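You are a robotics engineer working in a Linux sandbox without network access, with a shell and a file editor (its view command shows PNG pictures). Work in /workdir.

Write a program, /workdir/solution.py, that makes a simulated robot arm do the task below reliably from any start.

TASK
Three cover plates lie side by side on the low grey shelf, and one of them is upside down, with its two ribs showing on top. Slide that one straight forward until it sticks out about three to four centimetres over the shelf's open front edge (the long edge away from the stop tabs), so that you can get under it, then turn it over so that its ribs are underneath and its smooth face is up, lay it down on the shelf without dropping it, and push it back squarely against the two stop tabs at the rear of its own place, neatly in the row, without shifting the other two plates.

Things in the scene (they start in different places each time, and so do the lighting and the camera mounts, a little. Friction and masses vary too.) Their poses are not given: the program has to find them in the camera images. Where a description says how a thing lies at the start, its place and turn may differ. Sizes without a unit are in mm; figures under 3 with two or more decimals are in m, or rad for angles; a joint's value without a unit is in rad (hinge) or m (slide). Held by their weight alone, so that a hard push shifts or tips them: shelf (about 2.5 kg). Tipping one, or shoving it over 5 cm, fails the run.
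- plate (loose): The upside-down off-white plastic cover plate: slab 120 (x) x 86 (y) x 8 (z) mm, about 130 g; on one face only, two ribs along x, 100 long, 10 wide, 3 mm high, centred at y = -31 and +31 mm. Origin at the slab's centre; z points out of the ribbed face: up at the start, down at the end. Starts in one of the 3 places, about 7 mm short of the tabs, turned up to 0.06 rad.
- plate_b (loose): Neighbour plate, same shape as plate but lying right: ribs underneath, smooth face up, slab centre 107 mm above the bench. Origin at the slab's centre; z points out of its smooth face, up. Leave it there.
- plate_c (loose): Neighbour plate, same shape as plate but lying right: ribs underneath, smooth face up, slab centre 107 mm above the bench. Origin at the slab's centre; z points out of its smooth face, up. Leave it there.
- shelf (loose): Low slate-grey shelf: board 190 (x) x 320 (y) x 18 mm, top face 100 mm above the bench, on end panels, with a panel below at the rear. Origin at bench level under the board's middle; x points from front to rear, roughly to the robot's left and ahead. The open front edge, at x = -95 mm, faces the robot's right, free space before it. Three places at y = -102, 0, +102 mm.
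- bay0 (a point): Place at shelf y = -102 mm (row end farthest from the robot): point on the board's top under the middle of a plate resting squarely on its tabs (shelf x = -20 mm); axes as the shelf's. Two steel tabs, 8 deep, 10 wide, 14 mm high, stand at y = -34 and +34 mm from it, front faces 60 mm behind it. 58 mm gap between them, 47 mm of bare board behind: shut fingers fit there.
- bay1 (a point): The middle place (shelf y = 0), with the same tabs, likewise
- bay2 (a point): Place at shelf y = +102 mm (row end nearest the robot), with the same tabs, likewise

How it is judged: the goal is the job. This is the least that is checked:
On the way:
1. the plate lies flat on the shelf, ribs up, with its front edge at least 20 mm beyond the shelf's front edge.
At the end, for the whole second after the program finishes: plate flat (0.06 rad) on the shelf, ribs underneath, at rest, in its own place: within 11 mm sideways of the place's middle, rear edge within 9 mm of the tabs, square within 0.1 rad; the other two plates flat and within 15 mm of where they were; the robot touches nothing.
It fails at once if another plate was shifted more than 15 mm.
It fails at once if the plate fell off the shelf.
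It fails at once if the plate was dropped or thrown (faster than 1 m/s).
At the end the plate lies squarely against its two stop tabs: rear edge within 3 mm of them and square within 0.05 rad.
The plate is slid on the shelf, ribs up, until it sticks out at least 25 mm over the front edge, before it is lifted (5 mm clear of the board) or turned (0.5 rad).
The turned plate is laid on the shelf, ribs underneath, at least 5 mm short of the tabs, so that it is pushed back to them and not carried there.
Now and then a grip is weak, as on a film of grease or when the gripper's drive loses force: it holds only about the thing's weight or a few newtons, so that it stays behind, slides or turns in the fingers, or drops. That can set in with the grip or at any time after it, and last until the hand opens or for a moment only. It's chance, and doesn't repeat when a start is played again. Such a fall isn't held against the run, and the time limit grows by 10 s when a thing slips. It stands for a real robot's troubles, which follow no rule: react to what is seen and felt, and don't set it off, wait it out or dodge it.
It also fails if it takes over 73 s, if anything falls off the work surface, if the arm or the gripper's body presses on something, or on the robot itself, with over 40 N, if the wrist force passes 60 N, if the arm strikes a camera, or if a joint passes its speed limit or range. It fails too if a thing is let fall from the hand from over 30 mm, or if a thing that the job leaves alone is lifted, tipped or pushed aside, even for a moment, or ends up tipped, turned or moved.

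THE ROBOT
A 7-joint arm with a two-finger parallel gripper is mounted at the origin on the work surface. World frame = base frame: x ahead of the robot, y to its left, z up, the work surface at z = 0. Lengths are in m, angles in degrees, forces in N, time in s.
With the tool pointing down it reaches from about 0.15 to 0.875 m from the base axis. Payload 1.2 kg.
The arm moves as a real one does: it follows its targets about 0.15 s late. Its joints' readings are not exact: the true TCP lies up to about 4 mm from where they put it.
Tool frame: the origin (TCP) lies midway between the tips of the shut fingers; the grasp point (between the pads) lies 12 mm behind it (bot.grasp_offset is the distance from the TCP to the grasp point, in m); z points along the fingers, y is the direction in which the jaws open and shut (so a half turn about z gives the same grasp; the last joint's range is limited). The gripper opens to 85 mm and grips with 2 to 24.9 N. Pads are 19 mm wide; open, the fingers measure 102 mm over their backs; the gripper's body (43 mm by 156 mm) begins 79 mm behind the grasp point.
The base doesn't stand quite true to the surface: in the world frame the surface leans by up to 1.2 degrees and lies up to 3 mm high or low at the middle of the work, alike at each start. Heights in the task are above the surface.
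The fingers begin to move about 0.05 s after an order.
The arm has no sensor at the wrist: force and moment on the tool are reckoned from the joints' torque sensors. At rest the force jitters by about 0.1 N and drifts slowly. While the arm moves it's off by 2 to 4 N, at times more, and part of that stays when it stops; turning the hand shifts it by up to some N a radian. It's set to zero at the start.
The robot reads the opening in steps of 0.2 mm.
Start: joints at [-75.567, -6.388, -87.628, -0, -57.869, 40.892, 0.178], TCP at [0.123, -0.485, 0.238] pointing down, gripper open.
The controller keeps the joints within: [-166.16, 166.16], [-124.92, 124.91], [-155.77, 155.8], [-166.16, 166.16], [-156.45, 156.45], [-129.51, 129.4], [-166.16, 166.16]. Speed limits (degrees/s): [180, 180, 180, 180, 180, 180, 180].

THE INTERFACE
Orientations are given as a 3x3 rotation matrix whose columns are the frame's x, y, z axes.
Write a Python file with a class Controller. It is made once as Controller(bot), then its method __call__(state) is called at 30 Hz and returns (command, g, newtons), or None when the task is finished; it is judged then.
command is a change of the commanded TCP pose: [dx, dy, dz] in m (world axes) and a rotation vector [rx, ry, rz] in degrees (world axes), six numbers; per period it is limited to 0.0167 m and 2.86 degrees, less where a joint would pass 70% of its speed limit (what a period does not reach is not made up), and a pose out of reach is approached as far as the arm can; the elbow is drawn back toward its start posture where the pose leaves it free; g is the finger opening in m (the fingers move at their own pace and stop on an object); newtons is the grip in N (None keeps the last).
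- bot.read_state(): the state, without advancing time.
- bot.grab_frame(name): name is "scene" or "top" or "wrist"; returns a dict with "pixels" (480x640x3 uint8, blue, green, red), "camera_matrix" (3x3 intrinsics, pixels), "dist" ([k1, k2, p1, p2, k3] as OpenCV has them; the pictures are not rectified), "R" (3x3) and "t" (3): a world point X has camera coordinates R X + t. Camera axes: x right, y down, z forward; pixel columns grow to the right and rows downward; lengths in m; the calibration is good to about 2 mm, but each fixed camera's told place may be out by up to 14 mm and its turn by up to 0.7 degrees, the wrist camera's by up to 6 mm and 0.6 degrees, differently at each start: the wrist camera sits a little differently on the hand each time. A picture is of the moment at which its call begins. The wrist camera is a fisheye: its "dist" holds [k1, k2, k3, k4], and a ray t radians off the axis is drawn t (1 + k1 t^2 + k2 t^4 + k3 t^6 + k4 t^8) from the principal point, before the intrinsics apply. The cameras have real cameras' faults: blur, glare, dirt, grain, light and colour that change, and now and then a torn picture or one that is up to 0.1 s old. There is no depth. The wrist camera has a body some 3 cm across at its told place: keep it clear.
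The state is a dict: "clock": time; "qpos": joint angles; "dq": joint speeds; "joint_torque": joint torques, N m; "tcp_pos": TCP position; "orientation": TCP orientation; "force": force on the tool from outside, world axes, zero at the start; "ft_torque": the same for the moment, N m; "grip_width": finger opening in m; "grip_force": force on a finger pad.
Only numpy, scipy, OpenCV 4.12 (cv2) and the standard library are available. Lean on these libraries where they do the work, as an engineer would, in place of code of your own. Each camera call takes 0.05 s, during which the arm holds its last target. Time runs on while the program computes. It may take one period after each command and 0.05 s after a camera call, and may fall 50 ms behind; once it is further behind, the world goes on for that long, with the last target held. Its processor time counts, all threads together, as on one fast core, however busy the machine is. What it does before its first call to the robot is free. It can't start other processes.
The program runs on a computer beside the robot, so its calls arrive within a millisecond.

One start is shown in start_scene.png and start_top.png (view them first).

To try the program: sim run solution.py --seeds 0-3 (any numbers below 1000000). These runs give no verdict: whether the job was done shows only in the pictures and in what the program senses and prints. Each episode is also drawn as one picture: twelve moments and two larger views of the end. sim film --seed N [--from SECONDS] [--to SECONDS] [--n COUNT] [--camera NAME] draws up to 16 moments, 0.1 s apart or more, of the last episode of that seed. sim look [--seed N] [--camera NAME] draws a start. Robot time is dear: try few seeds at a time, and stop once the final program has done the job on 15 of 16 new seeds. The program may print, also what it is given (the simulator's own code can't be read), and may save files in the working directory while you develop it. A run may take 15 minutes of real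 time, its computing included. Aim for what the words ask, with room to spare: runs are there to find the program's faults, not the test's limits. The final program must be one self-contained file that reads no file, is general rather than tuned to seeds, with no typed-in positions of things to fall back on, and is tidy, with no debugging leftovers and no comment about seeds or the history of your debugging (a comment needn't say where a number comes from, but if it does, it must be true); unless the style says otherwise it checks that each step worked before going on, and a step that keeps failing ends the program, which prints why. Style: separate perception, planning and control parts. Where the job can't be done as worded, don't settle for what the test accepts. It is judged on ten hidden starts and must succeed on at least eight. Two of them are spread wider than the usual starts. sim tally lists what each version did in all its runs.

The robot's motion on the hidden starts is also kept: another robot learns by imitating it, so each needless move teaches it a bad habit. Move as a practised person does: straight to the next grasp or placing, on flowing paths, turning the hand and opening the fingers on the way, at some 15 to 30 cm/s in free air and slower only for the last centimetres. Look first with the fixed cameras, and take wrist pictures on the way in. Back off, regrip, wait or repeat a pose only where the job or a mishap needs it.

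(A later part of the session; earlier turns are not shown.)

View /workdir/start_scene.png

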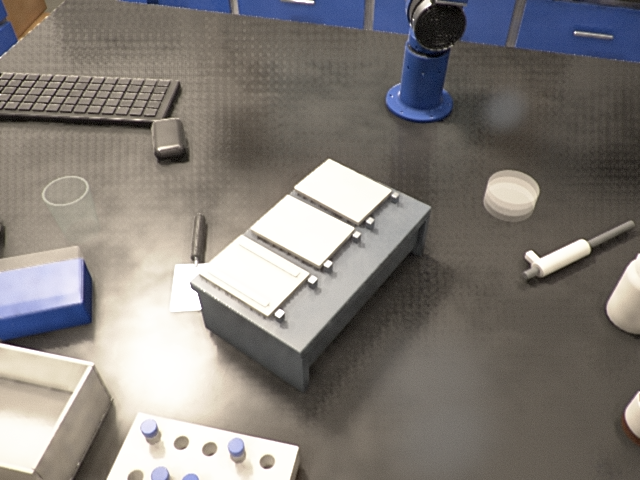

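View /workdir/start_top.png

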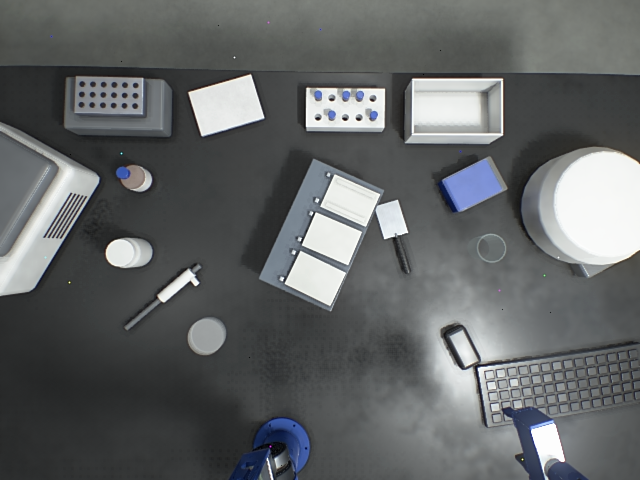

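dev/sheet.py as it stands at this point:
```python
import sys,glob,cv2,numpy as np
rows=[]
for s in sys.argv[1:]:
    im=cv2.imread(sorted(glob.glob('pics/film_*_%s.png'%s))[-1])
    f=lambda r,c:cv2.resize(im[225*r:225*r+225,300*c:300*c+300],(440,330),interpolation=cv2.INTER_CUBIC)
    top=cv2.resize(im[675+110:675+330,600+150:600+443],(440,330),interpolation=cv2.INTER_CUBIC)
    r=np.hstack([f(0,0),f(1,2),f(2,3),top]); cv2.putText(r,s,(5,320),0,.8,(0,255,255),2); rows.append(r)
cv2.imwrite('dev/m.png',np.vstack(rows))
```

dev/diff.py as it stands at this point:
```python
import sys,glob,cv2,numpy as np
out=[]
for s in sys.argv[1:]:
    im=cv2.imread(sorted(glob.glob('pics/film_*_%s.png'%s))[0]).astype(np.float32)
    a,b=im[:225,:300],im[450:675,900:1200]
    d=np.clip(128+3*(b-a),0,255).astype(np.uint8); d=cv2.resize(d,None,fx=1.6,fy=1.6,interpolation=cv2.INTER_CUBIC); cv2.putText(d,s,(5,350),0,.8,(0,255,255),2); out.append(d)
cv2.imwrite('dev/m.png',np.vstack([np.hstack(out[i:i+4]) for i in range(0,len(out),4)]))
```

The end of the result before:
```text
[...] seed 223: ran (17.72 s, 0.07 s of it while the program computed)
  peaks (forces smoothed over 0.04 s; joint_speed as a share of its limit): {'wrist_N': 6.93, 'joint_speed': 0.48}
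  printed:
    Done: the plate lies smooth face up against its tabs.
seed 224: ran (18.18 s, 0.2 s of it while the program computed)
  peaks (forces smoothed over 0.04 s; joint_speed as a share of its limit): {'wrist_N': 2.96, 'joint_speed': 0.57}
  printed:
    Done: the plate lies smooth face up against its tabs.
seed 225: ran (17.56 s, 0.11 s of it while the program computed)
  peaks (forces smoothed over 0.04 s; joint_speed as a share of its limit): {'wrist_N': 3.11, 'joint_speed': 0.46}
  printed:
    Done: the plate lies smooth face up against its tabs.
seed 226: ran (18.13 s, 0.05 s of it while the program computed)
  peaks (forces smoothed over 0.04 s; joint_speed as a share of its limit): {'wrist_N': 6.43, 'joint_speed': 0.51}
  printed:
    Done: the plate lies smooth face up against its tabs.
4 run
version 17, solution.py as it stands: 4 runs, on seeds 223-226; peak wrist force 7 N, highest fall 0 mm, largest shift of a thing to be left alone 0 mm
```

```bash
cd /workdir && sim run solution.py --seeds 227-230 | grep -v drawn; sim tally | tail -1; python3 dev/sheet.py $(seq 223 230); python3 -c "
import cv2,numpy as np
a=cv2.imread('dev/m.png'); a=np.hstack([a[:,:440],a[:,880:]]); cv2.imwrite('dev/m.png',cv2.resize(np.hstack([a[:1320],a[1320:]]),None,fx=.75,fy=.75,interpolation=cv2.INTER_AREA))"
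```

View /workdir/dev/m.png

```text
seed 227: ran (18.12 s, 0.13 s of it while the program computed)
  peaks (forces smoothed over 0.04 s; joint_speed as a share of its limit): {'wrist_N': 3.34, 'joint_speed': 0.52}
  printed:
    Done: the plate lies smooth face up against its tabs.
seed 228: ran (18.55 s, 0.07 s of it while the program computed)
  peaks (forces smoothed over 0.04 s; joint_speed as a share of its limit): {'wrist_N': 4.99, 'joint_speed': 0.6}
  printed:
    Done: the plate lies smooth face up against its tabs.
seed 229: ran (17.95 s, 0.07 s of it while the program computed)
  peaks (forces smoothed over 0.04 s; joint_speed as a share of its limit): {'wrist_N': 8.89, 'joint_speed': 0.56}
  printed:
    Done: the plate lies smooth face up against its tabs.
seed 230: ran (18.12 s, 0.17 s of it while the program computed)
  peaks (forces smoothed over 0.04 s; joint_speed as a share of its limit): {'wrist_N': 6.41, 'joint_speed': 0.54}
  printed:
    Done: the plate lies smooth face up against its tabs.
4 run
version 17, solution.py as it stands: 8 runs, on seeds 223-230; peak wrist force 9 N, highest fall 0 mm, largest shift of a thing to be left alone 0 mm
```

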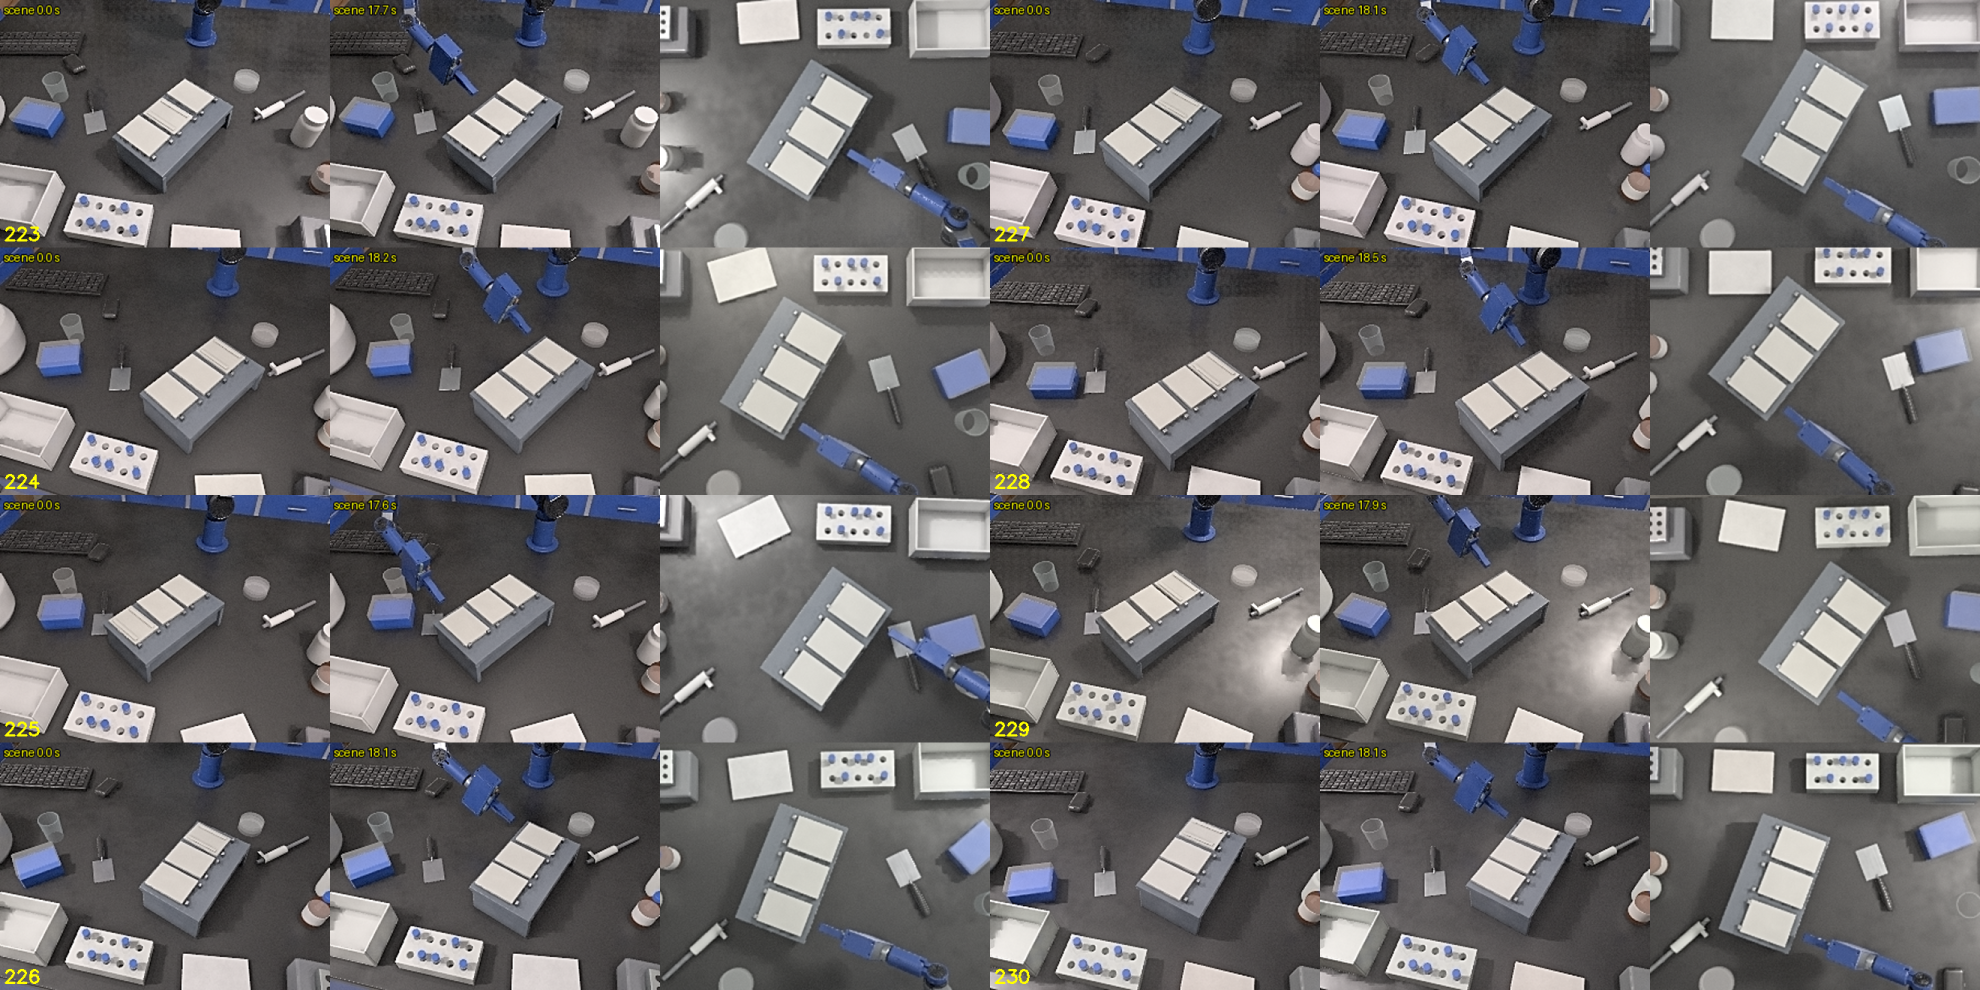

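```bash
cd /workdir && sim run solution.py --seeds 231-234 | grep -v drawn; sim tally | tail -1
```

```text
seed 231: ran (18.32 s, 0.1 s of it while the program computed)
  peaks (forces smoothed over 0.04 s; joint_speed as a share of its limit): {'wrist_N': 2.84, 'joint_speed': 0.56}
  printed:
    Done: the plate lies smooth face up against its tabs.
seed 232: ran (17.94 s, 0.09 s of it while the program computed)
  peaks (forces smoothed over 0.04 s; joint_speed as a share of its limit): {'wrist_N': 7.71, 'joint_speed': 0.53}
  printed:
    Done: the plate lies smooth face up against its tabs.
seed 233: ran (17.85 s, 0.1 s of it while the program computed)
  peaks (forces smoothed over 0.04 s; joint_speed as a share of its limit): {'wrist_N': 5.71, 'joint_speed': 0.49}
  printed:
    Done: the plate lies smooth face up against its tabs.
seed 234: ran (17.94 s, 0.09 s of it while the program computed)
  peaks (forces smoothed over 0.04 s; joint_speed as a share of its limit): {'wrist_N': 5.45, 'joint_speed': 0.46}
  printed:
    Done: the plate lies smooth face up against its tabs.
4 run
version 17, solution.py as it stands: 12 runs, on seeds 223-234; peak wrist force 9 N, highest fall 0 mm, largest shift of a thing to be left alone 2 mm
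```

```bash
cd /workdir && sim run solution.py --seeds 235-238 | grep -v drawn; sim tally | tail -1; python3 dev/diff.py $(seq 231 238); cp dev/m.png dev/m2.png; python3 dev/sheet.py $(seq 231 238); python3 -c "
import cv2,numpy as np
a=cv2.imread('dev/m.png'); a=np.hstack([a[:,:440],a[:,880:]]); cv2.imwrite('dev/m.png',cv2.resize(np.hstack([a[:1320],a[1320:]]),None,fx=.75,fy=.75,interpolation=cv2.INTER_AREA))"
```

View /workdir/dev/m.png

View /workdir/dev/m2.png

```text
seed 235: ran (17.67 s, 0.09 s of it while the program computed)
  peaks (forces smoothed over 0.04 s; joint_speed as a share of its limit): {'wrist_N': 6.39, 'joint_speed': 0.49}
  printed:
    Done: the plate lies smooth face up against its tabs.
seed 236: ran (18.0 s, 0.18 s of it while the program computed)
  peaks (forces smoothed over 0.04 s; joint_speed as a share of its limit): {'wrist_N': 6.41, 'joint_speed': 0.5}
  printed:
    Done: the plate lies smooth face up against its tabs.
seed 237: ran (17.94 s, 0.09 s of it while the program computed)
  peaks (forces smoothed over 0.04 s; joint_speed as a share of its limit): {'wrist_N': 4.58, 'joint_speed': 0.47}
  printed:
    Done: the plate lies smooth face up against its tabs.
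seed 238: ran (17.56 s, 0.11 s of it while the program computed)
  peaks (forces smoothed over 0.04 s; joint_speed as a share of its limit): {'wrist_N': 6.2, 'joint_speed': 0.54}
  printed:
    Done: the plate lies smooth face up against its tabs.
4 run
version 17, solution.py as it stands: 16 runs, on seeds 223-238; peak wrist force 9 N, highest fall 0 mm, largest shift of a thing to be left alone 2 mm
```

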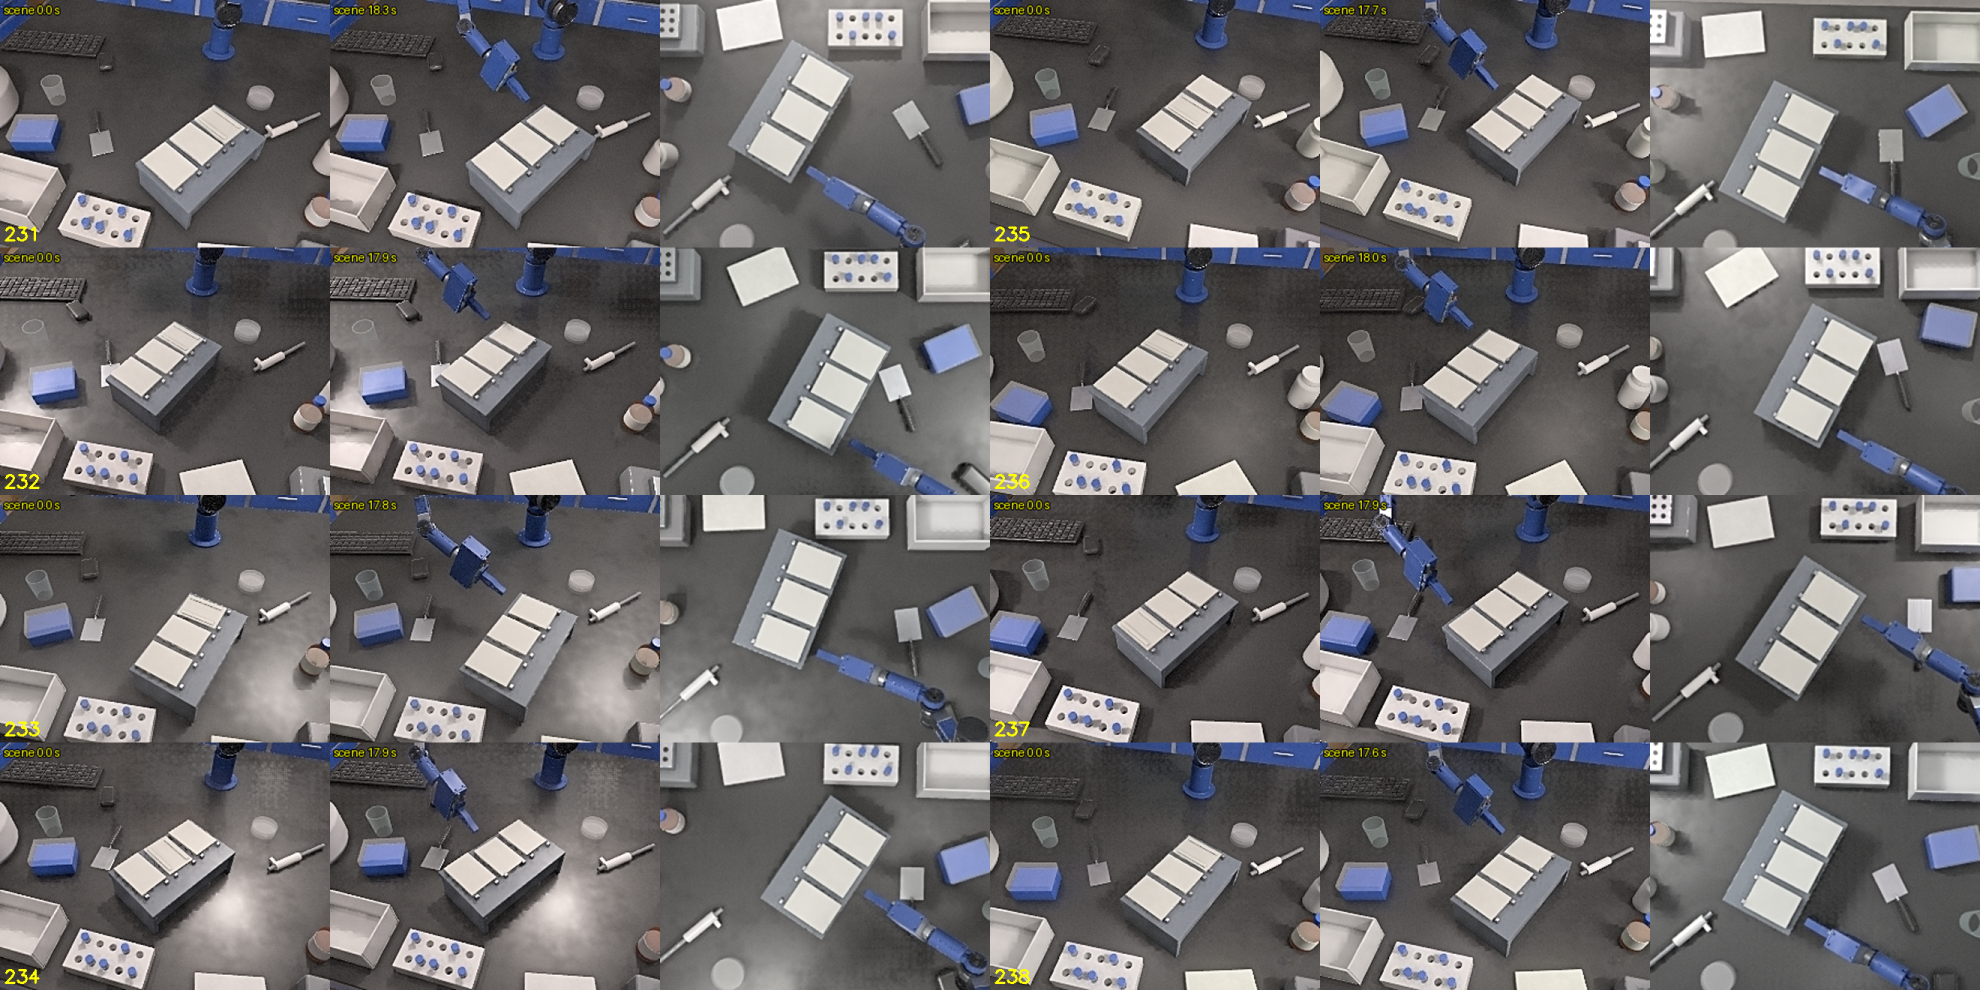

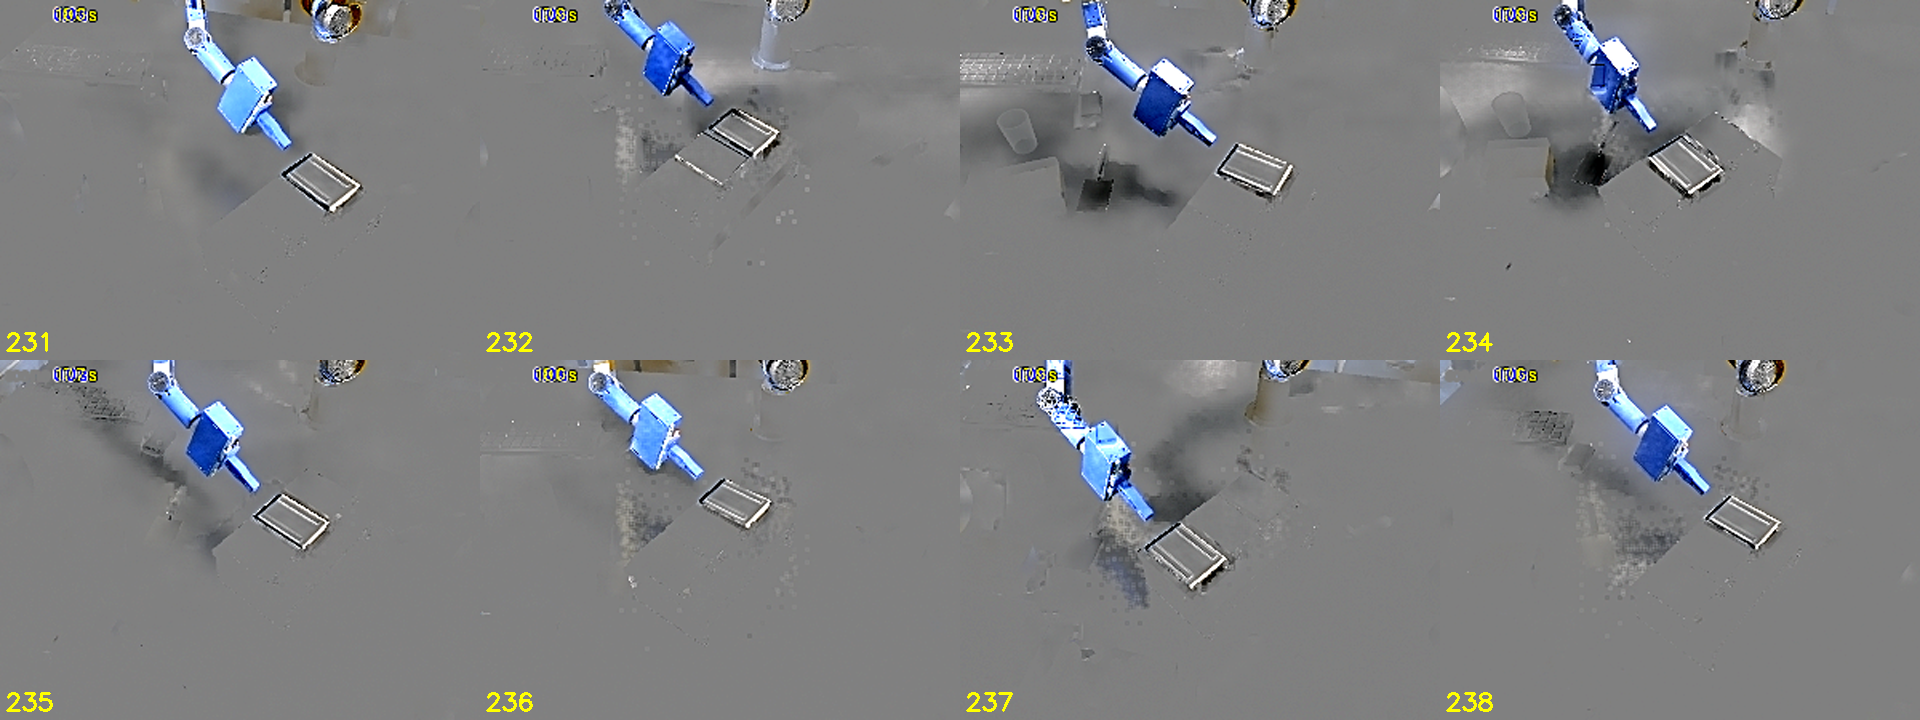

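```bash
cd /workdir && sim film --seed 232 --from 4.6 --to 15.1 --n 16 --camera scene; sim film --seed 232 --from 8 --to 12.5 --n 16 --camera scene; python3 - <<'E'
import cv2,glob,numpy as np
f=sorted(glob.glob('/workdir/pics/part_*_232.png'))
for g,o in zip(f,('m','m2')):
    im=cv2.imread(g); T=[cv2.resize(im[225*r+45:225*r+150,300*c+90:300*c+215],None,fx=3.6,fy=3.6,interpolation=cv2.INTER_CUBIC) for r in range(4) for c in range(4)]
    cv2.imwrite('/workdir/dev/%s.png'%o,np.vstack([np.hstack(T[i:i+4]) for i in range(0,16,4)]))
E
```

View /workdir/dev/m.png

```text
picture: /workdir/pics/part_7_232.png
picture: /workdir/pics/part_8_232.png
```

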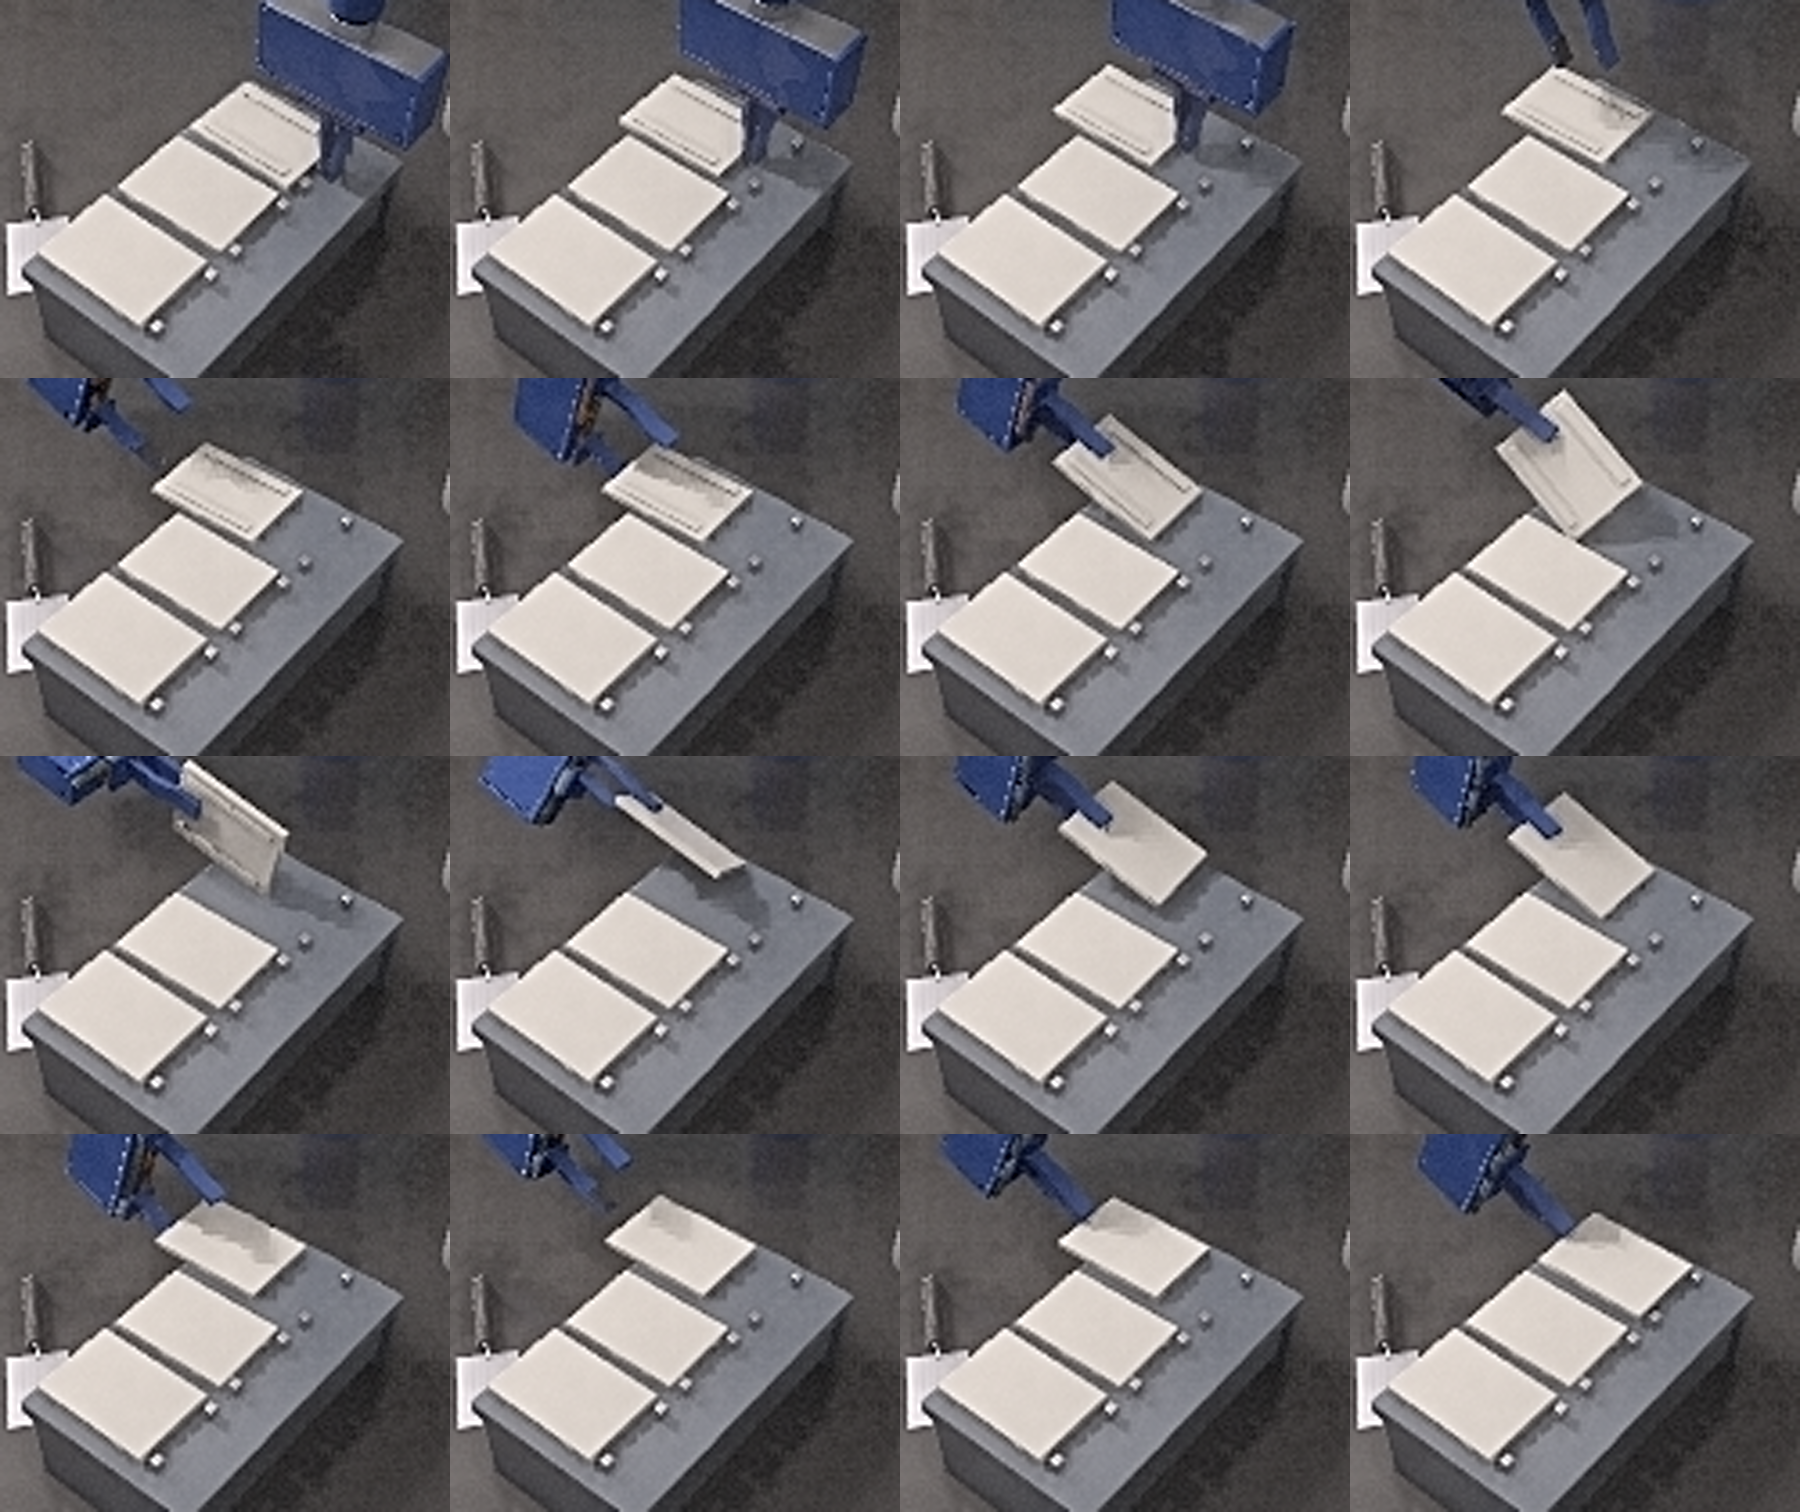

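View /workdir/dev/m2.png

```bash
cd /workdir && sim film --seed 232 --from 8.7 --to 12.0 --n 12 --camera wrist; sim tally | tail -5; md5sum solution.py
```

View /workdir/pics/part_9_232.png

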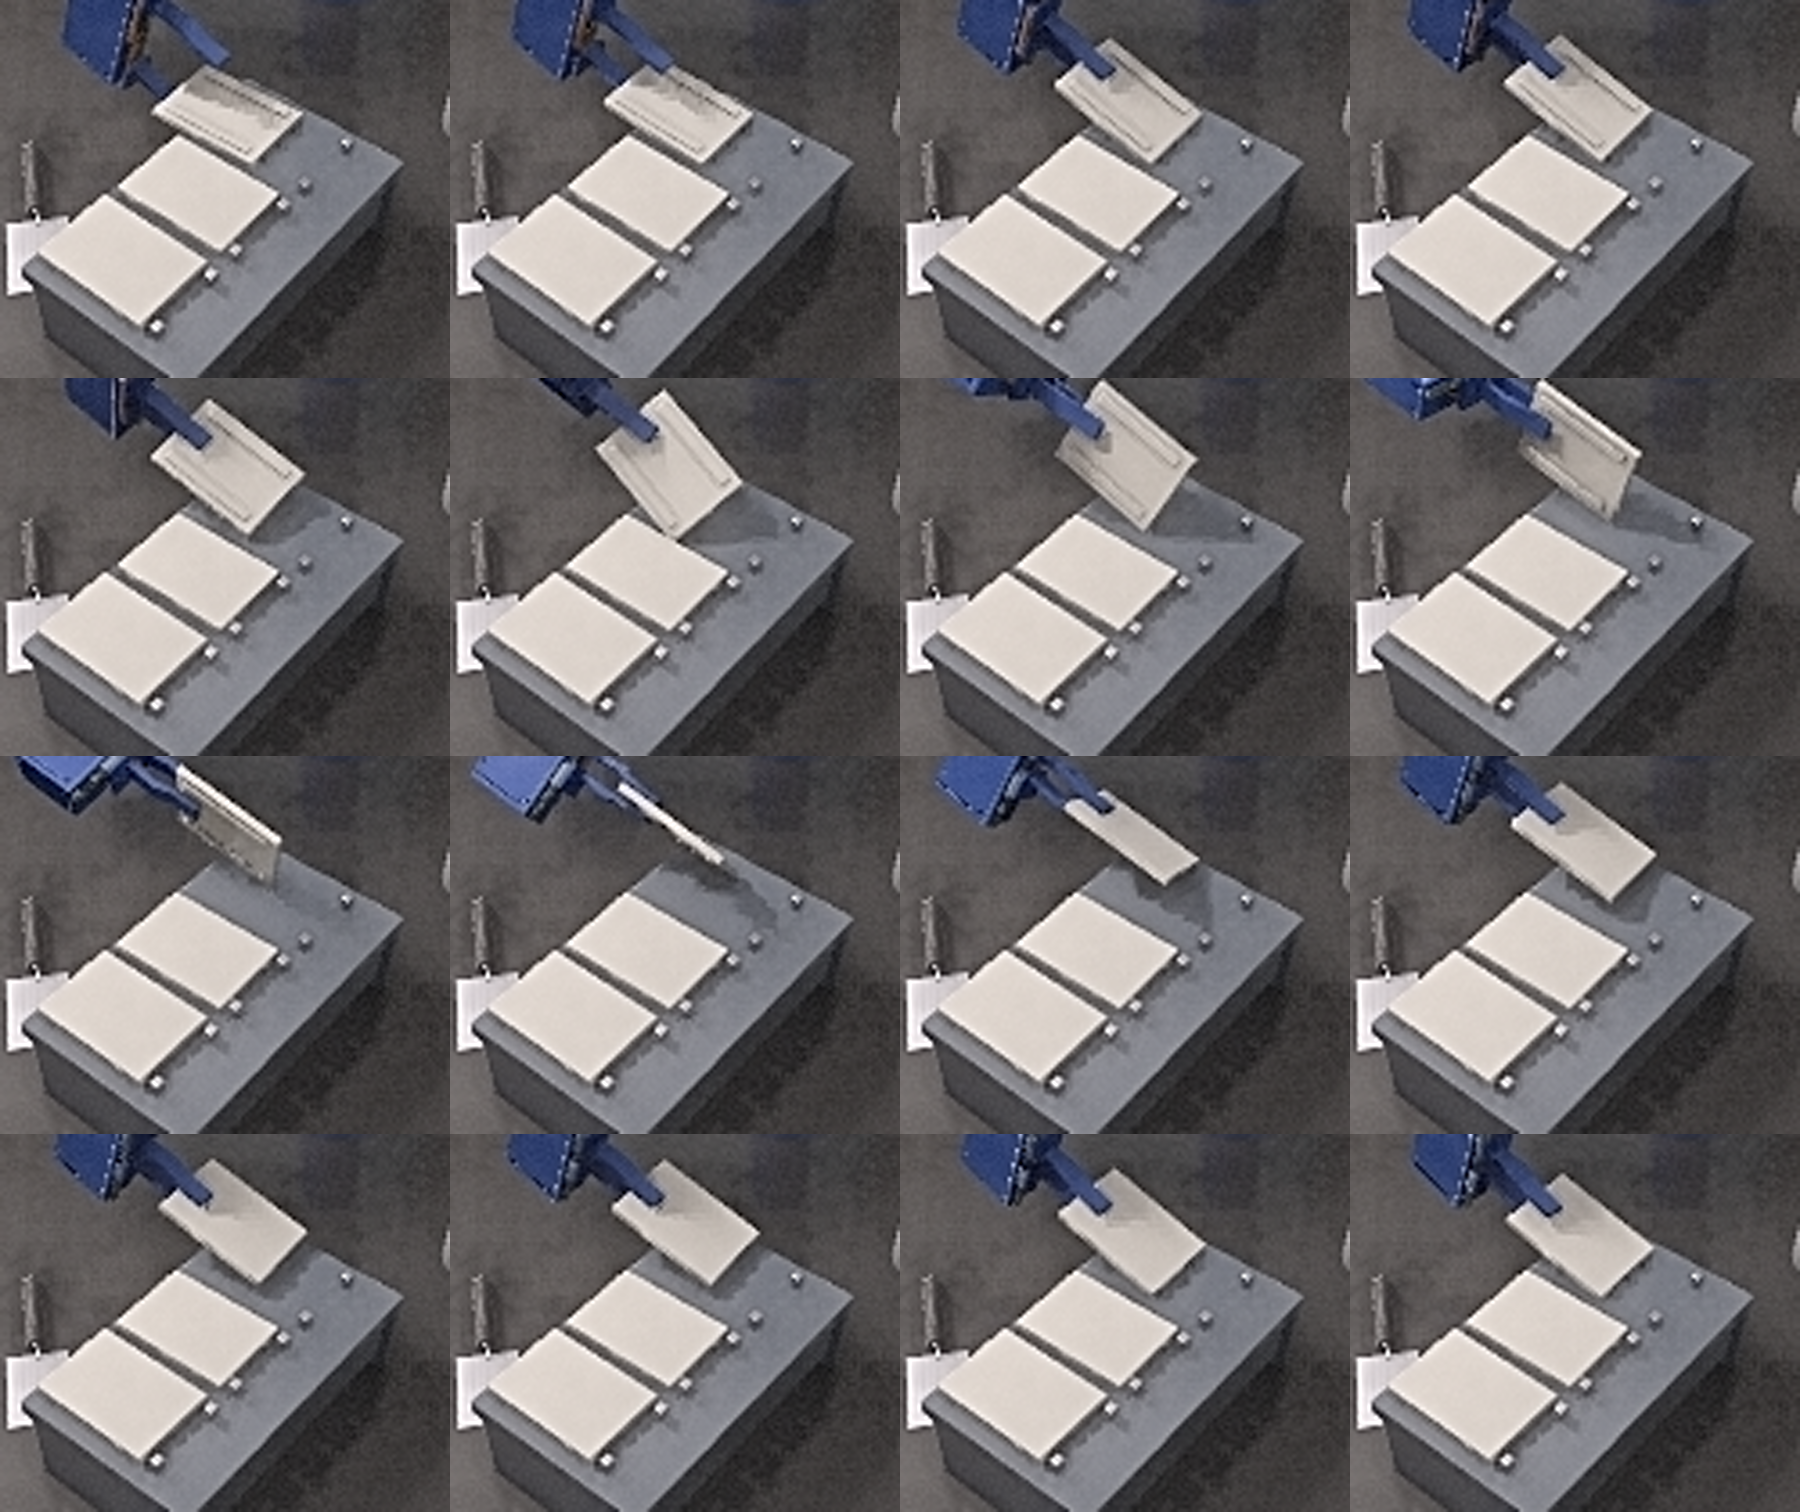

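```text
picture: /workdir/pics/part_9_232.png
version 13, dev/logged.py: 4 runs, on seeds 200-203; peak wrist force 7 N, highest fall 0 mm, largest shift of a thing to be left alone 0 mm
version 14, dev/logged.py: 5 runs, on seeds 204-207,217; peak wrist force 8 N, highest fall 0 mm, largest shift of a thing to be left alone 0 mm
version 15, solution.py: 12 runs, on seeds 208-219; peak wrist force 8 N, highest fall 0 mm, largest shift of a thing to be left alone 2 mm
version 16, dev/logged.py: 4 runs, on seeds 217,220-222; peak wrist force 8 N, highest fall 0 mm, largest shift of a thing to be left alone 0 mm
version 17, solution.py as it stands: 16 runs, on seeds 223-238; peak wrist force 9 N, highest fall 0 mm, largest shift of a thing to be left alone 2 mm
8ea8174083d9df791597eaef94569519  solution.py
```

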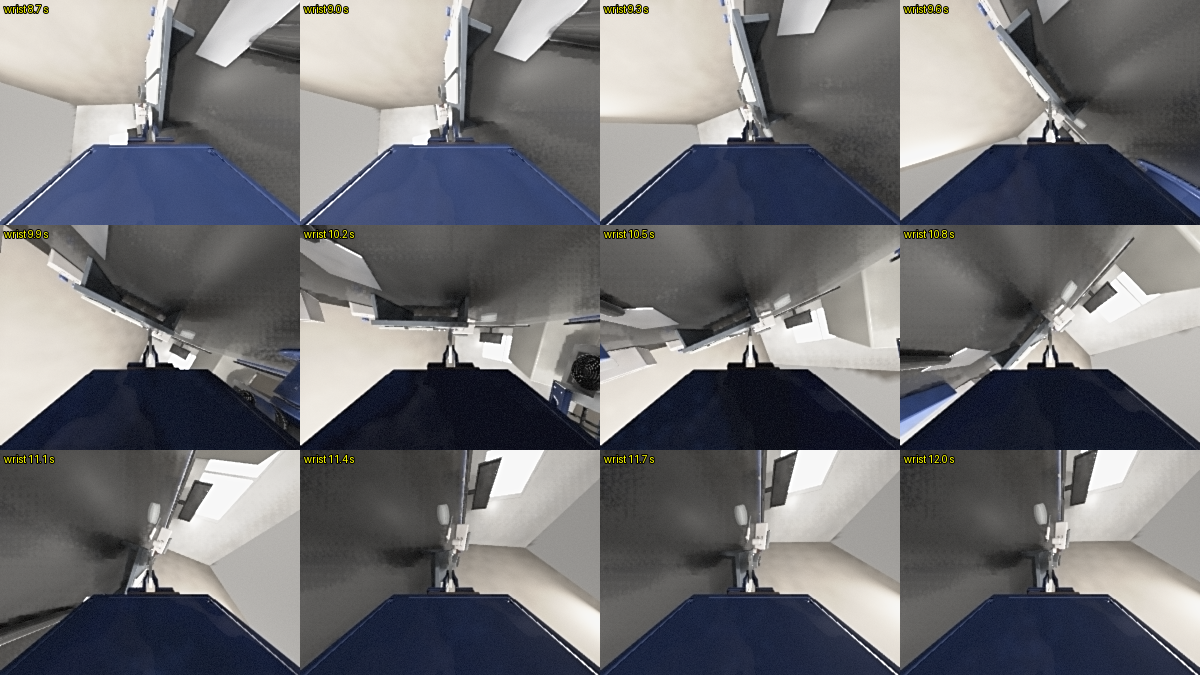

